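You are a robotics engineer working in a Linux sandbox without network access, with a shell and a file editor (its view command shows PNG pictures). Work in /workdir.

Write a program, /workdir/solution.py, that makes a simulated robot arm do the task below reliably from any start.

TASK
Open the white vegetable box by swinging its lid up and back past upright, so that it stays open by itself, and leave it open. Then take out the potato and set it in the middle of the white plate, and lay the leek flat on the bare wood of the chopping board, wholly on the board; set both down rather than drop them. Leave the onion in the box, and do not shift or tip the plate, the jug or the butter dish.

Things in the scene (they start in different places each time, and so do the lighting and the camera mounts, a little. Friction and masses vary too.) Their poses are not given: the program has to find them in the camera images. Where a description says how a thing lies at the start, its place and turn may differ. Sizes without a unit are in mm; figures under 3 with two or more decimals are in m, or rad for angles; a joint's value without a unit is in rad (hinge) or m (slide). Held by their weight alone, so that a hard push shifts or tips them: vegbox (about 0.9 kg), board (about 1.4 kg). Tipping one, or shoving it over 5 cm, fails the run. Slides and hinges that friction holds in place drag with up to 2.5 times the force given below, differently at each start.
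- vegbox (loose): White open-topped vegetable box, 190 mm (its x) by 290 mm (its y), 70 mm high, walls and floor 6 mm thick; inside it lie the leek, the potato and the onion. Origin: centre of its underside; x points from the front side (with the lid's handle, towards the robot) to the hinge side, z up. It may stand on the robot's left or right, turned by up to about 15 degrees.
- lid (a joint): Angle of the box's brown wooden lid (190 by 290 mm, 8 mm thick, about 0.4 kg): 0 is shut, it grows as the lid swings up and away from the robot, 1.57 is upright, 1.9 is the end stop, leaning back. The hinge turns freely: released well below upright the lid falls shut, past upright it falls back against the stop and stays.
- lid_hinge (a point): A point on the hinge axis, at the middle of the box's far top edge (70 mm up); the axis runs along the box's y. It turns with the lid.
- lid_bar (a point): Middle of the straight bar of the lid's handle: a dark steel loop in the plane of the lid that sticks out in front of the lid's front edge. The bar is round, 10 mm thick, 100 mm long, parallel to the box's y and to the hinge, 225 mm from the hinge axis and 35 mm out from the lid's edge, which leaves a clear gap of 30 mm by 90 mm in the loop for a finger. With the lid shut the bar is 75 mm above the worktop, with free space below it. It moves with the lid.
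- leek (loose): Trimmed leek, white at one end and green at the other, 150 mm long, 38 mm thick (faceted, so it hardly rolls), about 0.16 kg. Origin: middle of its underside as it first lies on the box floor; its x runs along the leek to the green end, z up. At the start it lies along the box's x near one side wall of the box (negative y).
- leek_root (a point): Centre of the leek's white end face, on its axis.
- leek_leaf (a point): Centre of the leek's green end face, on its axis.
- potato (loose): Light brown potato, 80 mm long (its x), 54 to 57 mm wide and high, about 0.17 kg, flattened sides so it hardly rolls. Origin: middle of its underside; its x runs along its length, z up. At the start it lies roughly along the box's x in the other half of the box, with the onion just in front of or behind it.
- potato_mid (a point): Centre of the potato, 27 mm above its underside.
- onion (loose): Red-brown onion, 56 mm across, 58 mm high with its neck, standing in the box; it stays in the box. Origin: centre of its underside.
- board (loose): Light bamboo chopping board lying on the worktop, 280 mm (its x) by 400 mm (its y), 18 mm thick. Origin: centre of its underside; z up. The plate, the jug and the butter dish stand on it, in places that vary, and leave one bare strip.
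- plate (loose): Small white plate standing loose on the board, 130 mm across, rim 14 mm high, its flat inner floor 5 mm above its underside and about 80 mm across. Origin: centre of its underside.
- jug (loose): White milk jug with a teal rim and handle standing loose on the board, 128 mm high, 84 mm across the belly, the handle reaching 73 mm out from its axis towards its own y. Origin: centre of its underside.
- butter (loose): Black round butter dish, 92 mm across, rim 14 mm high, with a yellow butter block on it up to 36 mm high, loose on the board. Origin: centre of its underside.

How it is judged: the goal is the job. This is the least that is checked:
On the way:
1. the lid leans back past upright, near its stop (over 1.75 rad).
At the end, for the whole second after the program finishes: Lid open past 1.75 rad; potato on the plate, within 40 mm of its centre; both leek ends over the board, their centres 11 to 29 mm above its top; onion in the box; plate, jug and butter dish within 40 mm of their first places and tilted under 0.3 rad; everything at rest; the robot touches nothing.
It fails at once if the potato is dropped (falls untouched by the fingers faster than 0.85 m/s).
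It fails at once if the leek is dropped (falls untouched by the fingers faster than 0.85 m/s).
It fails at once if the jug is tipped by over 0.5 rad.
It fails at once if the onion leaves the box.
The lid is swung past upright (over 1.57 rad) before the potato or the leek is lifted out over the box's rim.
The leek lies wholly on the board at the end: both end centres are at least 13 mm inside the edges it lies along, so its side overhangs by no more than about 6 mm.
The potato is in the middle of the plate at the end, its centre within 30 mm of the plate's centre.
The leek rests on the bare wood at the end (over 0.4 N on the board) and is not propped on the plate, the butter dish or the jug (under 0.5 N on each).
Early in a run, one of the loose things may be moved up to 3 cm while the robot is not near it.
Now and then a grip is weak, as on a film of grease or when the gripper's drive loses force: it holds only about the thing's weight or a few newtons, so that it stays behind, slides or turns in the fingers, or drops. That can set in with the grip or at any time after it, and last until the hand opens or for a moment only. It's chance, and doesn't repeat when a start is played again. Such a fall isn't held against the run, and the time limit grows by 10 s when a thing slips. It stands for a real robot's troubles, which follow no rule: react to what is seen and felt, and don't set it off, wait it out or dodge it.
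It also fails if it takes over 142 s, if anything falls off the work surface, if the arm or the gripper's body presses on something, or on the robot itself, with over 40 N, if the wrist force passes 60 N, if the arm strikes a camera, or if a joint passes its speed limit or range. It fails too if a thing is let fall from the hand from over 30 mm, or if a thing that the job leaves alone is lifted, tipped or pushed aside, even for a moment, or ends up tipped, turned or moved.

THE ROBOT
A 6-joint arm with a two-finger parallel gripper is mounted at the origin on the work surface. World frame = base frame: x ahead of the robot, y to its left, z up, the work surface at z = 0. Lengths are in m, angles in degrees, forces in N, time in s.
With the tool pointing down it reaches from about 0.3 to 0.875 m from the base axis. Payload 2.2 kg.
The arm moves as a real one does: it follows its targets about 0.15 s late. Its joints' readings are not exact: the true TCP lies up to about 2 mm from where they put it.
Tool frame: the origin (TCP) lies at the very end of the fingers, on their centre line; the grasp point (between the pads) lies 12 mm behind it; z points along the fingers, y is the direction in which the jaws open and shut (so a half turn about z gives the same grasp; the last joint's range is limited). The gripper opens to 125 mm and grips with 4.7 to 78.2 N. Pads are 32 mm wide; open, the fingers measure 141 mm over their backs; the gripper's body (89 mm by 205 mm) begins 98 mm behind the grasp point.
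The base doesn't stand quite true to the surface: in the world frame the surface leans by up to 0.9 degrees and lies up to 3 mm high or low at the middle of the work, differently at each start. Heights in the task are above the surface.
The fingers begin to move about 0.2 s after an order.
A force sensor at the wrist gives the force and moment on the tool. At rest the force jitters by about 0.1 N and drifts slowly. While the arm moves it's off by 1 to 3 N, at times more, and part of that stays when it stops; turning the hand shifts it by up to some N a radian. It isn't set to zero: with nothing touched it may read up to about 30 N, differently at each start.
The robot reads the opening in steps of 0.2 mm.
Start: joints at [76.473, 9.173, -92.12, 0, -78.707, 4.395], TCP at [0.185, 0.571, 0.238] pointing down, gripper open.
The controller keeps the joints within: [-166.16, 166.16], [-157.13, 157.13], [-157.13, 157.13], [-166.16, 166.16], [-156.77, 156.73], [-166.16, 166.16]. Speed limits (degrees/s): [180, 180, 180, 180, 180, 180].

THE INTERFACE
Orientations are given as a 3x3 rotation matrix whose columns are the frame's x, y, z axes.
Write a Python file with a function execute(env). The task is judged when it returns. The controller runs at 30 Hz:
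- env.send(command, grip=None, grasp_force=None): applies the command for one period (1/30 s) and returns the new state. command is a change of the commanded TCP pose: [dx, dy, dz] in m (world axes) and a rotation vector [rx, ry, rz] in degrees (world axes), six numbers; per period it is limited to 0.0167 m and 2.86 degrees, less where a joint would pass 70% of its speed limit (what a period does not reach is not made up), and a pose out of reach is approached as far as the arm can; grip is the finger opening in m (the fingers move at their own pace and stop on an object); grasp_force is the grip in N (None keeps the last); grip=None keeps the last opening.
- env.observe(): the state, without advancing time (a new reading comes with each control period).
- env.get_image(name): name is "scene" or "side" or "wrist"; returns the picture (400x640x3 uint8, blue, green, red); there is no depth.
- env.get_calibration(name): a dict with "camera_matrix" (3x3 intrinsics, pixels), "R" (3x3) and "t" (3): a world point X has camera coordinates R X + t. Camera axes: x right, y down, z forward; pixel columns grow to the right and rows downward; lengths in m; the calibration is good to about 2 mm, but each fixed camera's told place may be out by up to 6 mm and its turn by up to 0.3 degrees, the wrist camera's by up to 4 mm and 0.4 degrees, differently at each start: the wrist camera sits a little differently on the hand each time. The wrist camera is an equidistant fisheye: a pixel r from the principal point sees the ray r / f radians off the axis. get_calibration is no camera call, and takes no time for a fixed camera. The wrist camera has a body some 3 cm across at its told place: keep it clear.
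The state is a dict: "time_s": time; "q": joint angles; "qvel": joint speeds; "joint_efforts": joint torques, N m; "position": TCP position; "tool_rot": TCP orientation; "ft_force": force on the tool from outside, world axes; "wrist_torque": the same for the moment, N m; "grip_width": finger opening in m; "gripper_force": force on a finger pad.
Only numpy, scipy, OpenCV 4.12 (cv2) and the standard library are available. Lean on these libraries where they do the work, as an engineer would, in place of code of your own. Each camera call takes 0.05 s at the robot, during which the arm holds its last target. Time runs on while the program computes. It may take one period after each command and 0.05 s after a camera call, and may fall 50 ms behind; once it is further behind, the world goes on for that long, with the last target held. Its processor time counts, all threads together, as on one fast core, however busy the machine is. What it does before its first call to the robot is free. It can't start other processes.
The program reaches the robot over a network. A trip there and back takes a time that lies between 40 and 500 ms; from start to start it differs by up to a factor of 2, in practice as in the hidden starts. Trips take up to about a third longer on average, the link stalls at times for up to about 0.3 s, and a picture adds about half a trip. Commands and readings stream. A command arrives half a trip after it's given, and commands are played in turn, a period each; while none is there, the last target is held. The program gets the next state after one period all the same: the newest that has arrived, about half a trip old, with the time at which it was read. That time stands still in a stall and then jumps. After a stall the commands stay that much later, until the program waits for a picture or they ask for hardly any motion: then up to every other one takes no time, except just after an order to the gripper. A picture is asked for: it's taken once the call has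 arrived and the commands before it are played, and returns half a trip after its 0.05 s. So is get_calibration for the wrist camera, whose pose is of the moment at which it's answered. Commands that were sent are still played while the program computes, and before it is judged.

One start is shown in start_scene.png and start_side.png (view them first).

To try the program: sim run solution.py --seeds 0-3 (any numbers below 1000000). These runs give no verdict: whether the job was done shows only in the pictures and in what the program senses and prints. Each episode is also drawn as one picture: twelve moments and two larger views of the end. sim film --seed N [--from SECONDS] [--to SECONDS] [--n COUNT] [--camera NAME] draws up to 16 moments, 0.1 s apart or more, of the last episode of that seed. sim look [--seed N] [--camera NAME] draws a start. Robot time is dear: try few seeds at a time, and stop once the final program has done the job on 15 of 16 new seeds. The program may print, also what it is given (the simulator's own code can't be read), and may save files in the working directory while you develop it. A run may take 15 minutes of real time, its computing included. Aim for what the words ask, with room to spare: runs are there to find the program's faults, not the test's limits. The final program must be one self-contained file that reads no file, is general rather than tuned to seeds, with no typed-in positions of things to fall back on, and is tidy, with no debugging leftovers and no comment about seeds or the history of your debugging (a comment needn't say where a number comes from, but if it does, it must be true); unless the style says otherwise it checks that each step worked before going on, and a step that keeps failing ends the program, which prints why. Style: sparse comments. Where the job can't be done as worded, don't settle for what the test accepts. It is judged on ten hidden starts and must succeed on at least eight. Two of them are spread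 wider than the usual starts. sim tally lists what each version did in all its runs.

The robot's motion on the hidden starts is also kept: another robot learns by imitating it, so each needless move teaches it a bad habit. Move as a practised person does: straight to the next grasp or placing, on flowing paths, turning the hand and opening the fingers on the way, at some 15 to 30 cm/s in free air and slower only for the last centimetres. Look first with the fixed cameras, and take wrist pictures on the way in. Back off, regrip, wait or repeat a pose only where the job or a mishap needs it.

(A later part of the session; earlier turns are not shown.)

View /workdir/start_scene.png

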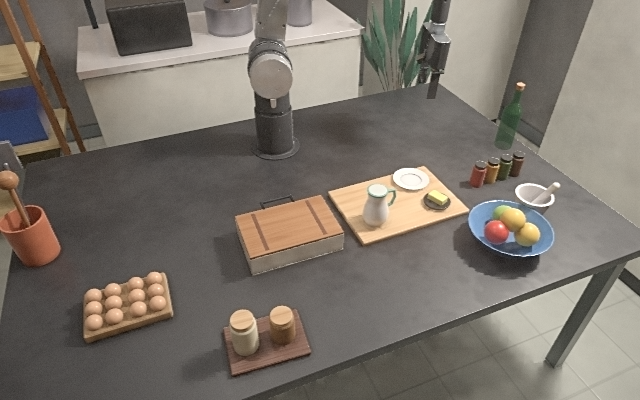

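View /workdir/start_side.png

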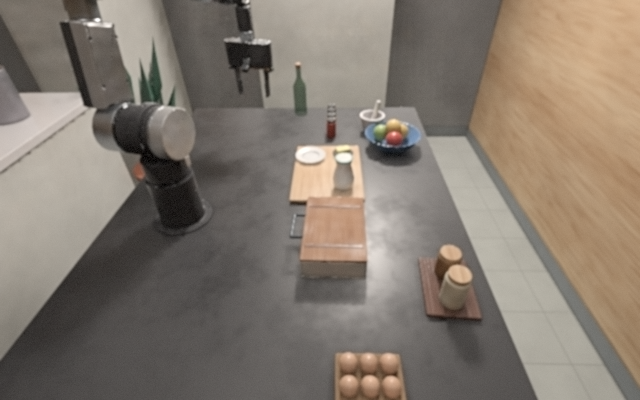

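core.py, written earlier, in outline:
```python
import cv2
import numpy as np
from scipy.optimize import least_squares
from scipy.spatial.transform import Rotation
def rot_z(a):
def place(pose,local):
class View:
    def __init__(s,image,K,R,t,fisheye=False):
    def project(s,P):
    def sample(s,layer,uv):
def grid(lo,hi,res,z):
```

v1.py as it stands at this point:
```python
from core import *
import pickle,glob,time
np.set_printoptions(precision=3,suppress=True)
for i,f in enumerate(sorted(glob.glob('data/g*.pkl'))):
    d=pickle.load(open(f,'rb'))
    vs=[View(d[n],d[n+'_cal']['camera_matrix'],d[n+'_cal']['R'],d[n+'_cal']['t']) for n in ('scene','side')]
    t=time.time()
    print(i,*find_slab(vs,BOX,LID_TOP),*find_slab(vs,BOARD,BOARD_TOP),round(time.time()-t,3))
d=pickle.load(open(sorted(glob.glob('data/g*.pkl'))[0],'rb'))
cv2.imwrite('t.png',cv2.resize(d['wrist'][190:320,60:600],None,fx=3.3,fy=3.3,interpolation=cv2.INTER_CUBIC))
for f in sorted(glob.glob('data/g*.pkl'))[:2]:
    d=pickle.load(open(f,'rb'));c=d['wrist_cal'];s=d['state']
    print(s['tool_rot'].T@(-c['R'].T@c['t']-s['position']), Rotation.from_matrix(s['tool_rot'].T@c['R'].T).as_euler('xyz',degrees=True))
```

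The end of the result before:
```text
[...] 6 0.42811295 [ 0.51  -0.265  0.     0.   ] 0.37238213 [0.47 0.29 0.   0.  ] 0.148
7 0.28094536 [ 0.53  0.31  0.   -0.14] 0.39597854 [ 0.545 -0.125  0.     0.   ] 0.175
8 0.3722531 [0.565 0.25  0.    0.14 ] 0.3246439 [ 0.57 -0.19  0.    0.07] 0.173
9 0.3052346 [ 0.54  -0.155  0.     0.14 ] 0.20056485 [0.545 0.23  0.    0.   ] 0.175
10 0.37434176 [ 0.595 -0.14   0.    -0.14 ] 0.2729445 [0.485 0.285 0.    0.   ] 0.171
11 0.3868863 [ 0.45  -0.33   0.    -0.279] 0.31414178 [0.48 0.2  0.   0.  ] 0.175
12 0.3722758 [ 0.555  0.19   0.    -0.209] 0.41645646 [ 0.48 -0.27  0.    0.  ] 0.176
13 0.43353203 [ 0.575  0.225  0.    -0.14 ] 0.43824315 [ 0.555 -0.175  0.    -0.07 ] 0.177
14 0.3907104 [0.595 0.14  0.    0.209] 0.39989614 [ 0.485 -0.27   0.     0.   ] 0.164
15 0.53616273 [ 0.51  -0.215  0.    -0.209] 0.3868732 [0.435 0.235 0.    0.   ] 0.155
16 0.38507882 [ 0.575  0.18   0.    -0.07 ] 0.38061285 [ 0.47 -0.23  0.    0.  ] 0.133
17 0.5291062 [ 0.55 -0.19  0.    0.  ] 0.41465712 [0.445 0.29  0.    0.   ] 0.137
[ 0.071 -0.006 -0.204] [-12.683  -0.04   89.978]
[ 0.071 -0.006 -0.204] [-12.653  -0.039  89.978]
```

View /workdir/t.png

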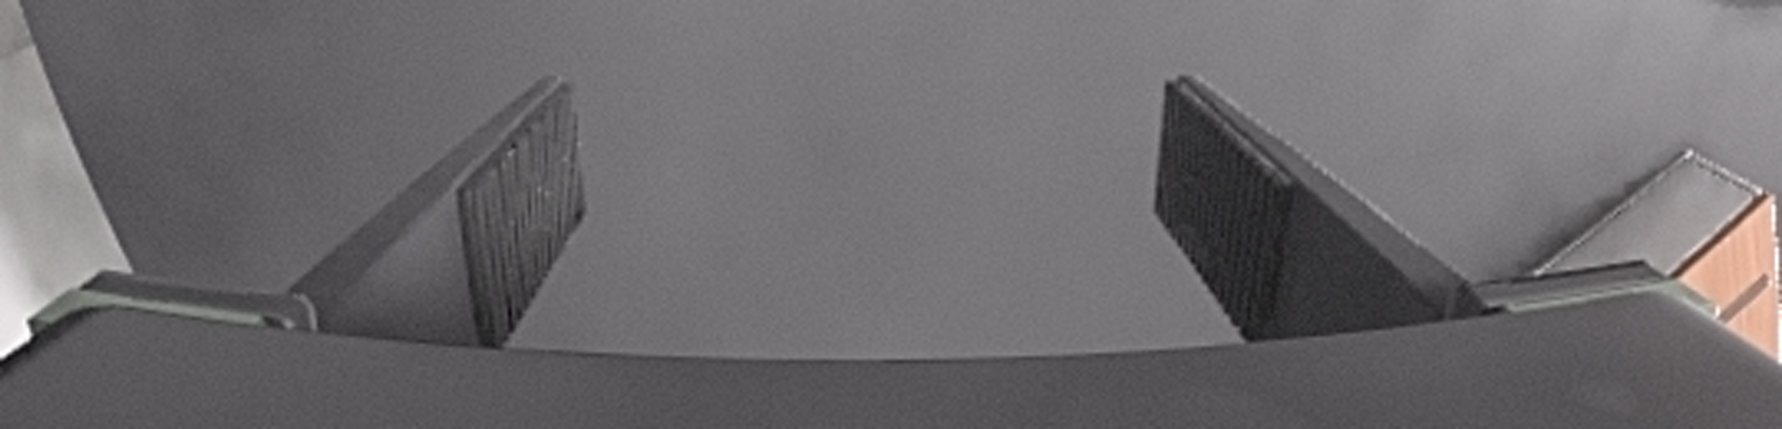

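```bash
cd /workdir; cat >> core.py <<'E'

def slab_edges(pose,half,top,bottom,eye,step=.012):
    P,T=[],[]
    for k in range(4):
        n=rot_z(k*np.pi/2)[:,0]; t=rot_z(k*np.pi/2)[:,1]
        d,l=half[k%2],half[1-k%2]
        s=np.arange(-l+.01,l-.009,step)[:,None]
        facing=(eye-place(pose,n*d))@(rot_z(pose[3])@n)>0
        P.append(n*d+t*s+[0,0,bottom if facing else top]); T.append(t+0*s)
    return np.vstack(P),np.vstack(T)

def trace(view,P,T,reach):
    uv=view.project(P); t=view.project(P+1e-3*T)-uv
    t/=np.linalg.norm(t,axis=1,keepdims=True)
    n=np.stack([-t[:,1],t[:,0]],1)
    n*=-1
    s=np.arange(-reach-2,reach+2.01,.5)
    line=uv[:,None]+s[:,None]*n[:,None]
    prof=sum(view.sample(view.f,line+k*t[:,None]) for k in (-1,0,1))/3
    prof=prof/(prof.mean(-1,keepdims=True)+20)
    w=prof[...,2]-prof[...,0]
    g=(w[:,:-4]-w[:,4:])
    g=cv2.blur(g,(3,1))
    k=np.clip(g.argmax(1),1,g.shape[1]-2); r=np.arange(len(k))
    a,b,c=g[r,k-1],g[r,k],g[r,k+1]
    off=s[k+2]+.25*np.clip((a-c)/(a-2*b+c-1e-9),-2,2)
    ok=(np.abs(b)>.04)&(line.min((1,2))>1)&(line[...,0].max(1)<638)&(line[...,1].max(1)<(290 if view.fisheye else 398))
    return uv+off[:,None]*n,n,ok

def fit_slab(views,pose,half,top,bottom,reaches=(6,3)):
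    p0=pose.copy()
    for reach in reaches:
        obs=[]
        for v in views:
            L,T=slab_edges(pose,half,top,bottom,v.eye)
            uv,n,ok=trace(v,place(pose,L),T@rot_z(pose[3]).T,reach)
            obs.append((v,L[ok],uv[ok],n[ok]))
        def res(p): return np.concatenate([((v.project(place(p,L))-uv)*n).sum(1) for v,L,uv,n in obs]+[(p-p0)/[.03,.03,.01,.2]])
        r=least_squares(res,pose,loss='cauchy',f_scale=.7,x_scale=[1,1,1,5]);pose=r.x
    return pose,len(r.fun),np.median(abs(r.fun))
E
cat > v1.py <<'E'
from core import *
import pickle,glob,time
np.set_printoptions(precision=4,suppress=True)
for i,f in enumerate(sorted(glob.glob('data/g*.pkl'))):
    d=pickle.load(open(f,'rb'))
    vs=[View(d[n],d[n+'_cal']['camera_matrix'],d[n+'_cal']['R'],d[n+'_cal']['t']) for n in ('scene','side')]
    t=time.time()
    print(i,*fit_slab(vs,find_slab(vs,BOX,LID_TOP)[1],BOX,.078,.07),*fit_slab(vs,find_slab(vs,BOARD,BOARD_TOP)[1],BOARD,.018,0),round(time.time()-t,3))
E
python3 v1.py
```

```text
0 [0.5706 0.1571 0.0086 0.2123] 52 0.1916410186114241 [ 0.4298 -0.2564  0.0055 -0.0166] 92 0.08667336237993084 0.2
1 [ 0.4824 -0.2413  0.0031 -0.238 ] 39 0.12467615280998309 [0.4232 0.3251 0.0023 0.0544] 82 0.14991020305862637 0.208
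2 [ 0.4311 -0.3286  0.0009 -0.1888] 25 0.16989380392525316 [ 0.5086  0.3451  0.0112 -0.0778] 83 0.21416244795514258 0.2
3 [ 0.4465  0.2953 -0.002   0.0494] 18 0.14039229728802238 [ 0.502  -0.1165 -0.071  -0.0638] 75 0.12686912679550588 0.182
4 [ 0.5632  0.1611 -0.0006 -0.159 ] 5 0.06386311800293992 [ 0.4748 -0.2519 -0.0163 -0.0864] 50 0.14552132930387518 0.165
5 [ 0.4564 -0.295   0.0014 -0.2144] 22 0.09771992166599622 [ 0.6277  0.1864  0.0148 -0.0635] 75 0.09317606157650328 0.179
6 [ 0.5131 -0.3122  0.0141 -0.0545] 45 0.08369259636680315 [ 0.4582  0.3046  0.0232 -0.0254] 84 0.14033112345646953 0.18
7 [ 0.5259  0.3085  0.0134 -0.1237] 25 0.08681641828339448 [ 0.5357 -0.1095  0.0104  0.0709] 97 0.151925718962038 0.173
8 [0.5828 0.2314 0.0446 0.157 ] 14 0.3520506060024335 [ 0.5825 -0.183   0.0126  0.0818] 103 0.4176209562747668 0.2
9 [ 0.5335 -0.1435 -0.004   0.1404] 39 0.08919392437047394 [ 0.5523  0.242   0.0137 -0.0303] 74 0.21685319867753727 0.176
10 [ 0.5918 -0.1274 -0.0008 -0.1728] 34 0.09784106188742031 [ 0.453   0.2728 -0.0282  0.0751] 98 0.5172332779929136 0.157
11 [ 0.4157 -0.3197 -0.0304 -0.2363] 40 0.14856325670539394 [ 0.4316  0.238  -0.0483 -0.0739] 126 0.49694981696956875 0.179
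12 [ 0.5394  0.138   0.0103 -0.1644] 18 0.020823357125488468 [ 0.4816 -0.2811 -0.0213  0.0586] 55 1.143803080619202 0.179
13 [ 0.5679  0.2816  0.0118 -0.1221] 28 0.22091133991742934 [ 0.5461 -0.1633  0.0019 -0.0609] 77 1.0088658249590323 0.195
14 [ 0.607   0.1181 -0.0014  0.3959] 10 0.4012771674437971 [ 0.52   -0.2575  0.0048  0.0522] 86 0.3997375073473354 0.18
15 [ 0.5094 -0.1799 -0.0081 -0.0259] 20 0.17997676231470555 [ 0.4176  0.2894 -0.0599 -0.0251] 58 0.34878008262962734 0.199
16 [ 0.5933  0.1881  0.0099 -0.0843] 36 0.22583720789501668 [ 0.4588 -0.2193  0.0005  0.0709] 78 0.36501146463798206 0.203
17 [ 0.5408 -0.2012 -0.0037 -0.0478] 52 0.10862123955381536 [ 0.4199  0.2591 -0.0042  0.0328] 59 0.1998993034427544 0.198
```

```bash
cd /workdir; sed -i '/n\*=-1/d' core.py; python3 v1.py
```

```text
0 [0.5605 0.1506 0.0067 0.2161] 156 0.6907940971192539 [ 0.418  -0.2627  0.0012 -0.0134] 211 0.8697103340443253 0.205
1 [ 0.5124 -0.2108  0.0081 -0.2437] 156 0.5612390239566114 [0.4549 0.2978 0.0246 0.0443] 202 0.483893534454863 0.201
2 [ 0.4375 -0.3311 -0.0005 -0.1969] 156 0.44064967207904937 [ 0.5201  0.3295  0.015  -0.0793] 210 0.9120738150983105 0.207
3 [ 0.4542  0.2875 -0.0025  0.0441] 118 0.4287947529419097 [ 0.5722 -0.1529  0.004  -0.0641] 215 0.377959072958416 0.196
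4 [ 0.5738  0.1889  0.0141 -0.1136] 156 0.9414132636974164 [ 0.4933 -0.2572  0.0064 -0.0944] 211 0.7826696888924669 0.208
5 [ 0.4731 -0.2869  0.0083 -0.2087] 156 0.6625850284137094 [ 0.6342  0.1767  0.0117 -0.0621] 216 0.6058218446093048 0.2
6 [ 0.5168 -0.27    0.0136 -0.0613] 156 0.4087875009276166 [ 0.4688  0.2943  0.0197 -0.0348] 189 0.45398982985396513 0.199
7 [ 0.5364  0.3058  0.017  -0.1135] 131 0.5308278329733424 [ 0.5466 -0.1163  0.0087  0.0645] 200 0.6198240128913162 0.203
8 [0.5704 0.2505 0.0061 0.1272] 155 1.1022238722607622 [ 0.5729 -0.1894  0.0046  0.0948] 203 0.606383507092124 0.198
9 [ 0.5384 -0.144  -0.006   0.1431] 143 0.46758565624134363 [ 0.5497  0.2398 -0.0003 -0.033 ] 167 0.47363782794605197 0.203
10 [ 0.5979 -0.1422  0.0069 -0.1627] 148 0.5687024888912302 [0.489  0.2894 0.0093 0.06  ] 213 0.9178081296246449 0.196
11 [ 0.4612 -0.3348  0.0129 -0.236 ] 156 0.37862756632896355 [ 0.4896  0.2109  0.0087 -0.0833] 204 0.8095451825657038 0.201
12 [ 0.5564  0.1942 -0.0068 -0.1718] 154 0.6259849717604357 [ 0.4805 -0.264  -0.0021 -0.0767] 214 0.7278001703416211 0.207
13 [ 0.5822  0.2202  0.0068 -0.1438] 156 0.9118664632176796 [ 0.5589 -0.1696  0.003  -0.0955] 220 0.6779663418694664 0.198
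14 [0.5941 0.146  0.0005 0.1885] 156 0.595639782396588 [ 0.4908 -0.2659  0.0061  0.0483] 220 0.7981323695819939 0.201
15 [ 0.5067 -0.2144 -0.0034 -0.2242] 156 0.6293919787744771 [ 0.4489  0.2453  0.0085 -0.0369] 207 1.0452870540767634 0.177
16 [ 0.5823  0.172   0.0071 -0.0809] 156 0.7249499021843648 [ 0.4769 -0.2254  0.0093  0.0691] 215 0.9272185569867841 0.196
17 [ 0.5522 -0.1943  0.0038 -0.0618] 156 0.6250870693275714 [0.4421 0.2996 0.0096 0.0263] 210 0.33573897166458433 0.204
```

```bash
cd /workdir; cat > rec.py <<'E'

class _Rec:
    def __init__(s,env): s.e=env; s.log=[]; s.pics=[]; s.cals=[]
    def send(s,c,grip=None,grasp_force=None):
        st=s.e.send(c,grip=grip,grasp_force=grasp_force); s.log.append((np.array(c,float),grip,grasp_force,st)); return st
    def observe(s): return s.e.observe()
    def get_image(s,n):
        im=s.e.get_image(n); s.pics.append((n,im,s.e.observe(),len(s.log))); return im
    def get_calibration(s,n):
        c=s.e.get_calibration(n); s.cals.append((n,c,s.e.observe())); return c
_execute=execute
def execute(env):
    import pickle,os,time
    r=_Rec(env); name='/workdir/runs/r%d_%d.pkl'%(time.time()%1e6,os.getpid())
    print('FILE',name)
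    try: _execute(r)
    finally: pickle.dump(dict(log=r.log,pics=r.pics,cals=r.cals,dbg=globals().get('DBG')),open(name,'wb'))
E
mkdir -p runs
cat > ex1.py <<'E'
def tool_rot(p):
    return (Rotation.from_euler('ZY',[p[3],p[4]]).as_matrix())@np.diag([1.,-1,-1])
class Arm:
    def __init__(s,env):
        s.env=env; st=s.st=env.observe(); R=st['tool_rot']
        s.cmd=np.array([*st['position'],np.arctan2(R[1,0],R[0,0]),0.])
    def step(s,p,grip=None,force=None):
        d=Rotation.from_matrix(tool_rot(p)@tool_rot(s.cmd).T).as_rotvec(degrees=True)
        s.st=s.env.send([*(p-s.cmd)[:3],*d],grip=grip,grasp_force=force); s.cmd=p.copy()
    def go(s,pts,v=.25,grip=None,force=None):
        W=np.vstack([s.cmd,pts]); d=np.diff(W,axis=0)
        t=np.r_[0,np.cumsum(np.maximum(np.linalg.norm(d[:,:3],axis=1)/v,np.abs(d[:,3:]).max(1)/1.1)+1e-6)]
        ts=np.arange(-.5,t[-1]+.54,1/30); k=np.hanning(17)[1:-1]; k/=k.sum()
        P=np.stack([np.convolve(np.interp(ts,t,W[:,i]),k,'valid') for i in range(5)],1)
        for p in P: s.step(p,grip,force)
    def wait(s,t,grip=None,force=None):
        for _ in range(int(t*30)): s.step(s.cmd,grip,force)
def execute(env):
    np.set_printoptions(precision=4,suppress=True)
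    vs=[]
    for n in ('scene','side'):
        c=env.get_calibration(n); vs.append(View(env.get_image(n),c['camera_matrix'],c['R'],c['t']))
    env.get_calibration('wrist')
    box=fit_slab(vs,find_slab(vs,BOX,LID_TOP)[1],BOX,.078,.07)[0]
    board=fit_slab(vs,find_slab(vs,BOARD,BOARD_TOP)[1],BOARD,.018,0)[0]
    box[2]=0;board[2]=0
    a=Arm(env)
    def look():
        a.wait(.2)
        im=env.get_image('wrist'); c=env.get_calibration('wrist'); a.st=env.observe()
        print('cmd',a.cmd,'meas-cmd',a.st['position']-a.cmd[:3],'q',a.st['q'])
        return View(im,c['camera_matrix'],c['R'],c['t'],True)
    a.go([[*place(box,[-.11,-.02,.22]),box[3]+np.pi/2,0]],grip=.036)
    v=look()
    print(box); box,n,e=fit_slab([v],box,BOX,.078,.07,(14,6,3)); print(box,n,e)
    off=a.st['position']-a.cmd[:3]
    a.go([[*(place(box,[-.13,0,.12])-off),box[3]+np.pi/2,0]]); look()
    off=a.st['position']-a.cmd[:3]
    def arc(t): return [*(place(box,[.095-.225*np.cos(t)+.005*np.sin(t),0,.07+.225*np.sin(t)+.005*np.cos(t)-.02])-off),box[3]+np.pi/2,0]
    a.go([arc(0)],v=.1); a.wait(.1); a.wait(1.,0.,10); print(a.st['grip_width'],a.st['gripper_force']); look()
    a.go([arc(t) for t in np.linspace(0,1.84,30)],v=.15); look(); env.get_image('side');env.get_image('scene')
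    a.wait(.8,.04)
    a.go([a.cmd+[0,0,.06,0,0],[*place(box,[-.03,0,.33]),box[3]+.7,0],[*place(box,[-.05,0,.22]),box[3],0]],grip=.04); look()
    env.get_image('side');env.get_image('scene')
    a.go([[*place(box,[-.03,0.05,.14]),box[3],0]],grip=.09); look()
    a.go([[*place(box,[-.03,-0.08,.14]),box[3],0]],grip=.06); look()
    a.go([a.cmd+[0,0,.1,0,0],[*place(board,[-.04,0,.24]),board[3],0]],grip=.125); look()
E
cat core.py ex1.py rec.py > dev.py; sim run dev.py --seeds 0-1
```

```text
seed 0: ran (34.73 s, 0.11 s of it while the program computed)
  peaks (forces smoothed over 0.04 s; joint_speed as a share of its limit): {'wrist_N': 15.05, 'joint_speed': 0.35}
  printed:
    FILE /workdir/runs/r213833_2885.pkl
    cmd [ 0.4009 -0.2037  0.22    1.3271  0.    ] meas-cmd [ 0.0009 -0.0001  0.0002] q [ -21.0483  -11.7696 -114.6753    0.0092  -77.0969  -97.1147]
    [ 0.5124 -0.2108  0.     -0.2437]
    [ 0.5127 -0.2075  0.0034 -0.2414] 70 0.12334335289210227
    cmd [ 0.3855 -0.1764  0.1232  1.3294  0.    ] meas-cmd [ 0.001  -0.0003  0.0002] q [ -18.3456  -10.7921 -124.5904   -0.0066  -66.1973  -94.5363]
    0.009653 9.999619871377945
    cmd [ 0.3855 -0.1762  0.0582  1.3294  0.    ] meas-cmd [0.0003 0.     0.0003] q [ -18.3217   -5.4546 -127.6343   -0.004   -57.9164  -94.5097]
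    cmd [ 0.6668 -0.2455  0.2688  1.3294  0.    ] meas-cmd [ 0.0074 -0.0014  0.0039] q [-16.4396  24.5356 -69.7964  -0.0035 -84.8153 -92.7017]
    cmd [ 0.4641 -0.1956  0.2234 -0.2414  0.    ] meas-cmd [ 0.0009 -0.0003  0.0002] q [ -17.6058   -3.8477 -107.2025   -0.0198  -76.6465   -3.7968]
    cmd [ 0.4955 -0.1518  0.1434 -0.2414  0.    ] meas-cmd [ 0.001  -0.0002  0.0002] q [ -11.9525    1.9077 -110.3731    0.0058  -67.714     1.8611]
    cmd [ 0.4644 -0.2781  0.1434 -0.2414  0.    ] meas-cmd [ 0.001  -0.0002  0.0002] q [ -26.0107    5.1099 -107.0203    0.0026  -67.8633  -12.208 ]
    cmd [0.4149 0.296  0.24   0.0443 0.    ] meas-cmd [ 0.001  -0.0003  0.0002] q [  40.5919   -3.5506 -105.134    -0.0177  -78.4189   38.0328]
seed 1: ran (32.23 s, 0.1 s of it while the program computed)
  peaks (forces smoothed over 0.04 s; joint_speed as a share of its limit): {'wrist_N': 8.45, 'joint_speed': 0.37}
  printed:
    FILE /workdir/runs/r213833_2886.pkl
    cmd [0.4574 0.1074 0.22   1.7869 0.    ] meas-cmd [0.0023 0.0054 0.0093] q [  19.3619   -8.6323 -110.9762   -0.0023  -77.6627  -83.0479]
    [0.5605 0.1506 0.     0.2161]
    [ 0.5538  0.1544 -0.0035  0.2249] 75 0.1630130072074203
    cmd [0.4248 0.12   0.1072 1.7957 0.    ] meas-cmd [0.0025 0.0053 0.0094] q [  22.2827   -7.1619 -122.2165   -0.0245  -64.9383  -80.6237]
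    0.008865 9.9999238550663
    cmd [0.4246 0.1201 0.0421 1.7957 0.    ] meas-cmd [0.0027 0.0055 0.0096] q [  22.3094   -1.7772 -125.024    -0.0137  -56.7224  -80.5898]
    cmd [0.707  0.1847 0.2526 1.7957 0.    ] meas-cmd [0.0019 0.0052 0.0088] q [ 18.5876  28.0854 -66.2572   0.0001 -85.7573 -84.3417]
    cmd [0.5051 0.1432 0.2165 0.2249 0.    ] meas-cmd [0.0024 0.0054 0.0094] q [  21.3093   -0.4632 -103.6671   -0.0014  -76.7943    8.4018]
    cmd [0.5134 0.1964 0.1365 0.2249 0.    ] meas-cmd [0.0023 0.0054 0.0094] q [  26.1288    6.5786 -105.1721    0.005   -68.2517   13.2191]
    cmd [0.5424 0.0697 0.1365 0.2249 0.    ] meas-cmd [0.0025 0.0054 0.0094] q [  12.6434    6.0417 -105.7596   -0.0065  -68.1785   -0.2694]
    cmd [ 0.378  -0.2621  0.24   -0.0134  0.    ] meas-cmd [0.0023 0.0056 0.0093] q [ -28.2681  -11.3914 -111.223     0.0132  -80.1855  -27.5326]
seed 0 drawn, picture: /workdir/pics/film_20_0.png
seed 1 drawn, picture: /workdir/pics/film_20_1.png
2 run
```

View /workdir/pics/film_20_0.png

```bash
cd /workdir; cat > pics.py <<'E'
import pickle,sys,cv2,numpy as np
d=pickle.load(open(sys.argv[1],'rb'))
ims=[]
for i,(n,im,st,k) in enumerate(d['pics']):
    im=im.copy(); cv2.putText(im,'%d %s %.1f'%(i,n,st['time_s']),(5,390),0,.7,(0,255,255),2); ims.append(im)
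ims=ims[int(sys.argv[3]) if len(sys.argv)>3 else 2:]
while len(ims)%3: ims.append(ims[0]*0)
cv2.imwrite(sys.argv[2],np.vstack([np.hstack(ims[i:i+3]) for i in range(0,len(ims),3)]))
E
python3 pics.py runs/r213833_2885.pkl t.png; python3 pics.py runs/r213833_2886.pkl t2.png
```

View /workdir/t.png

View /workdir/t2.png

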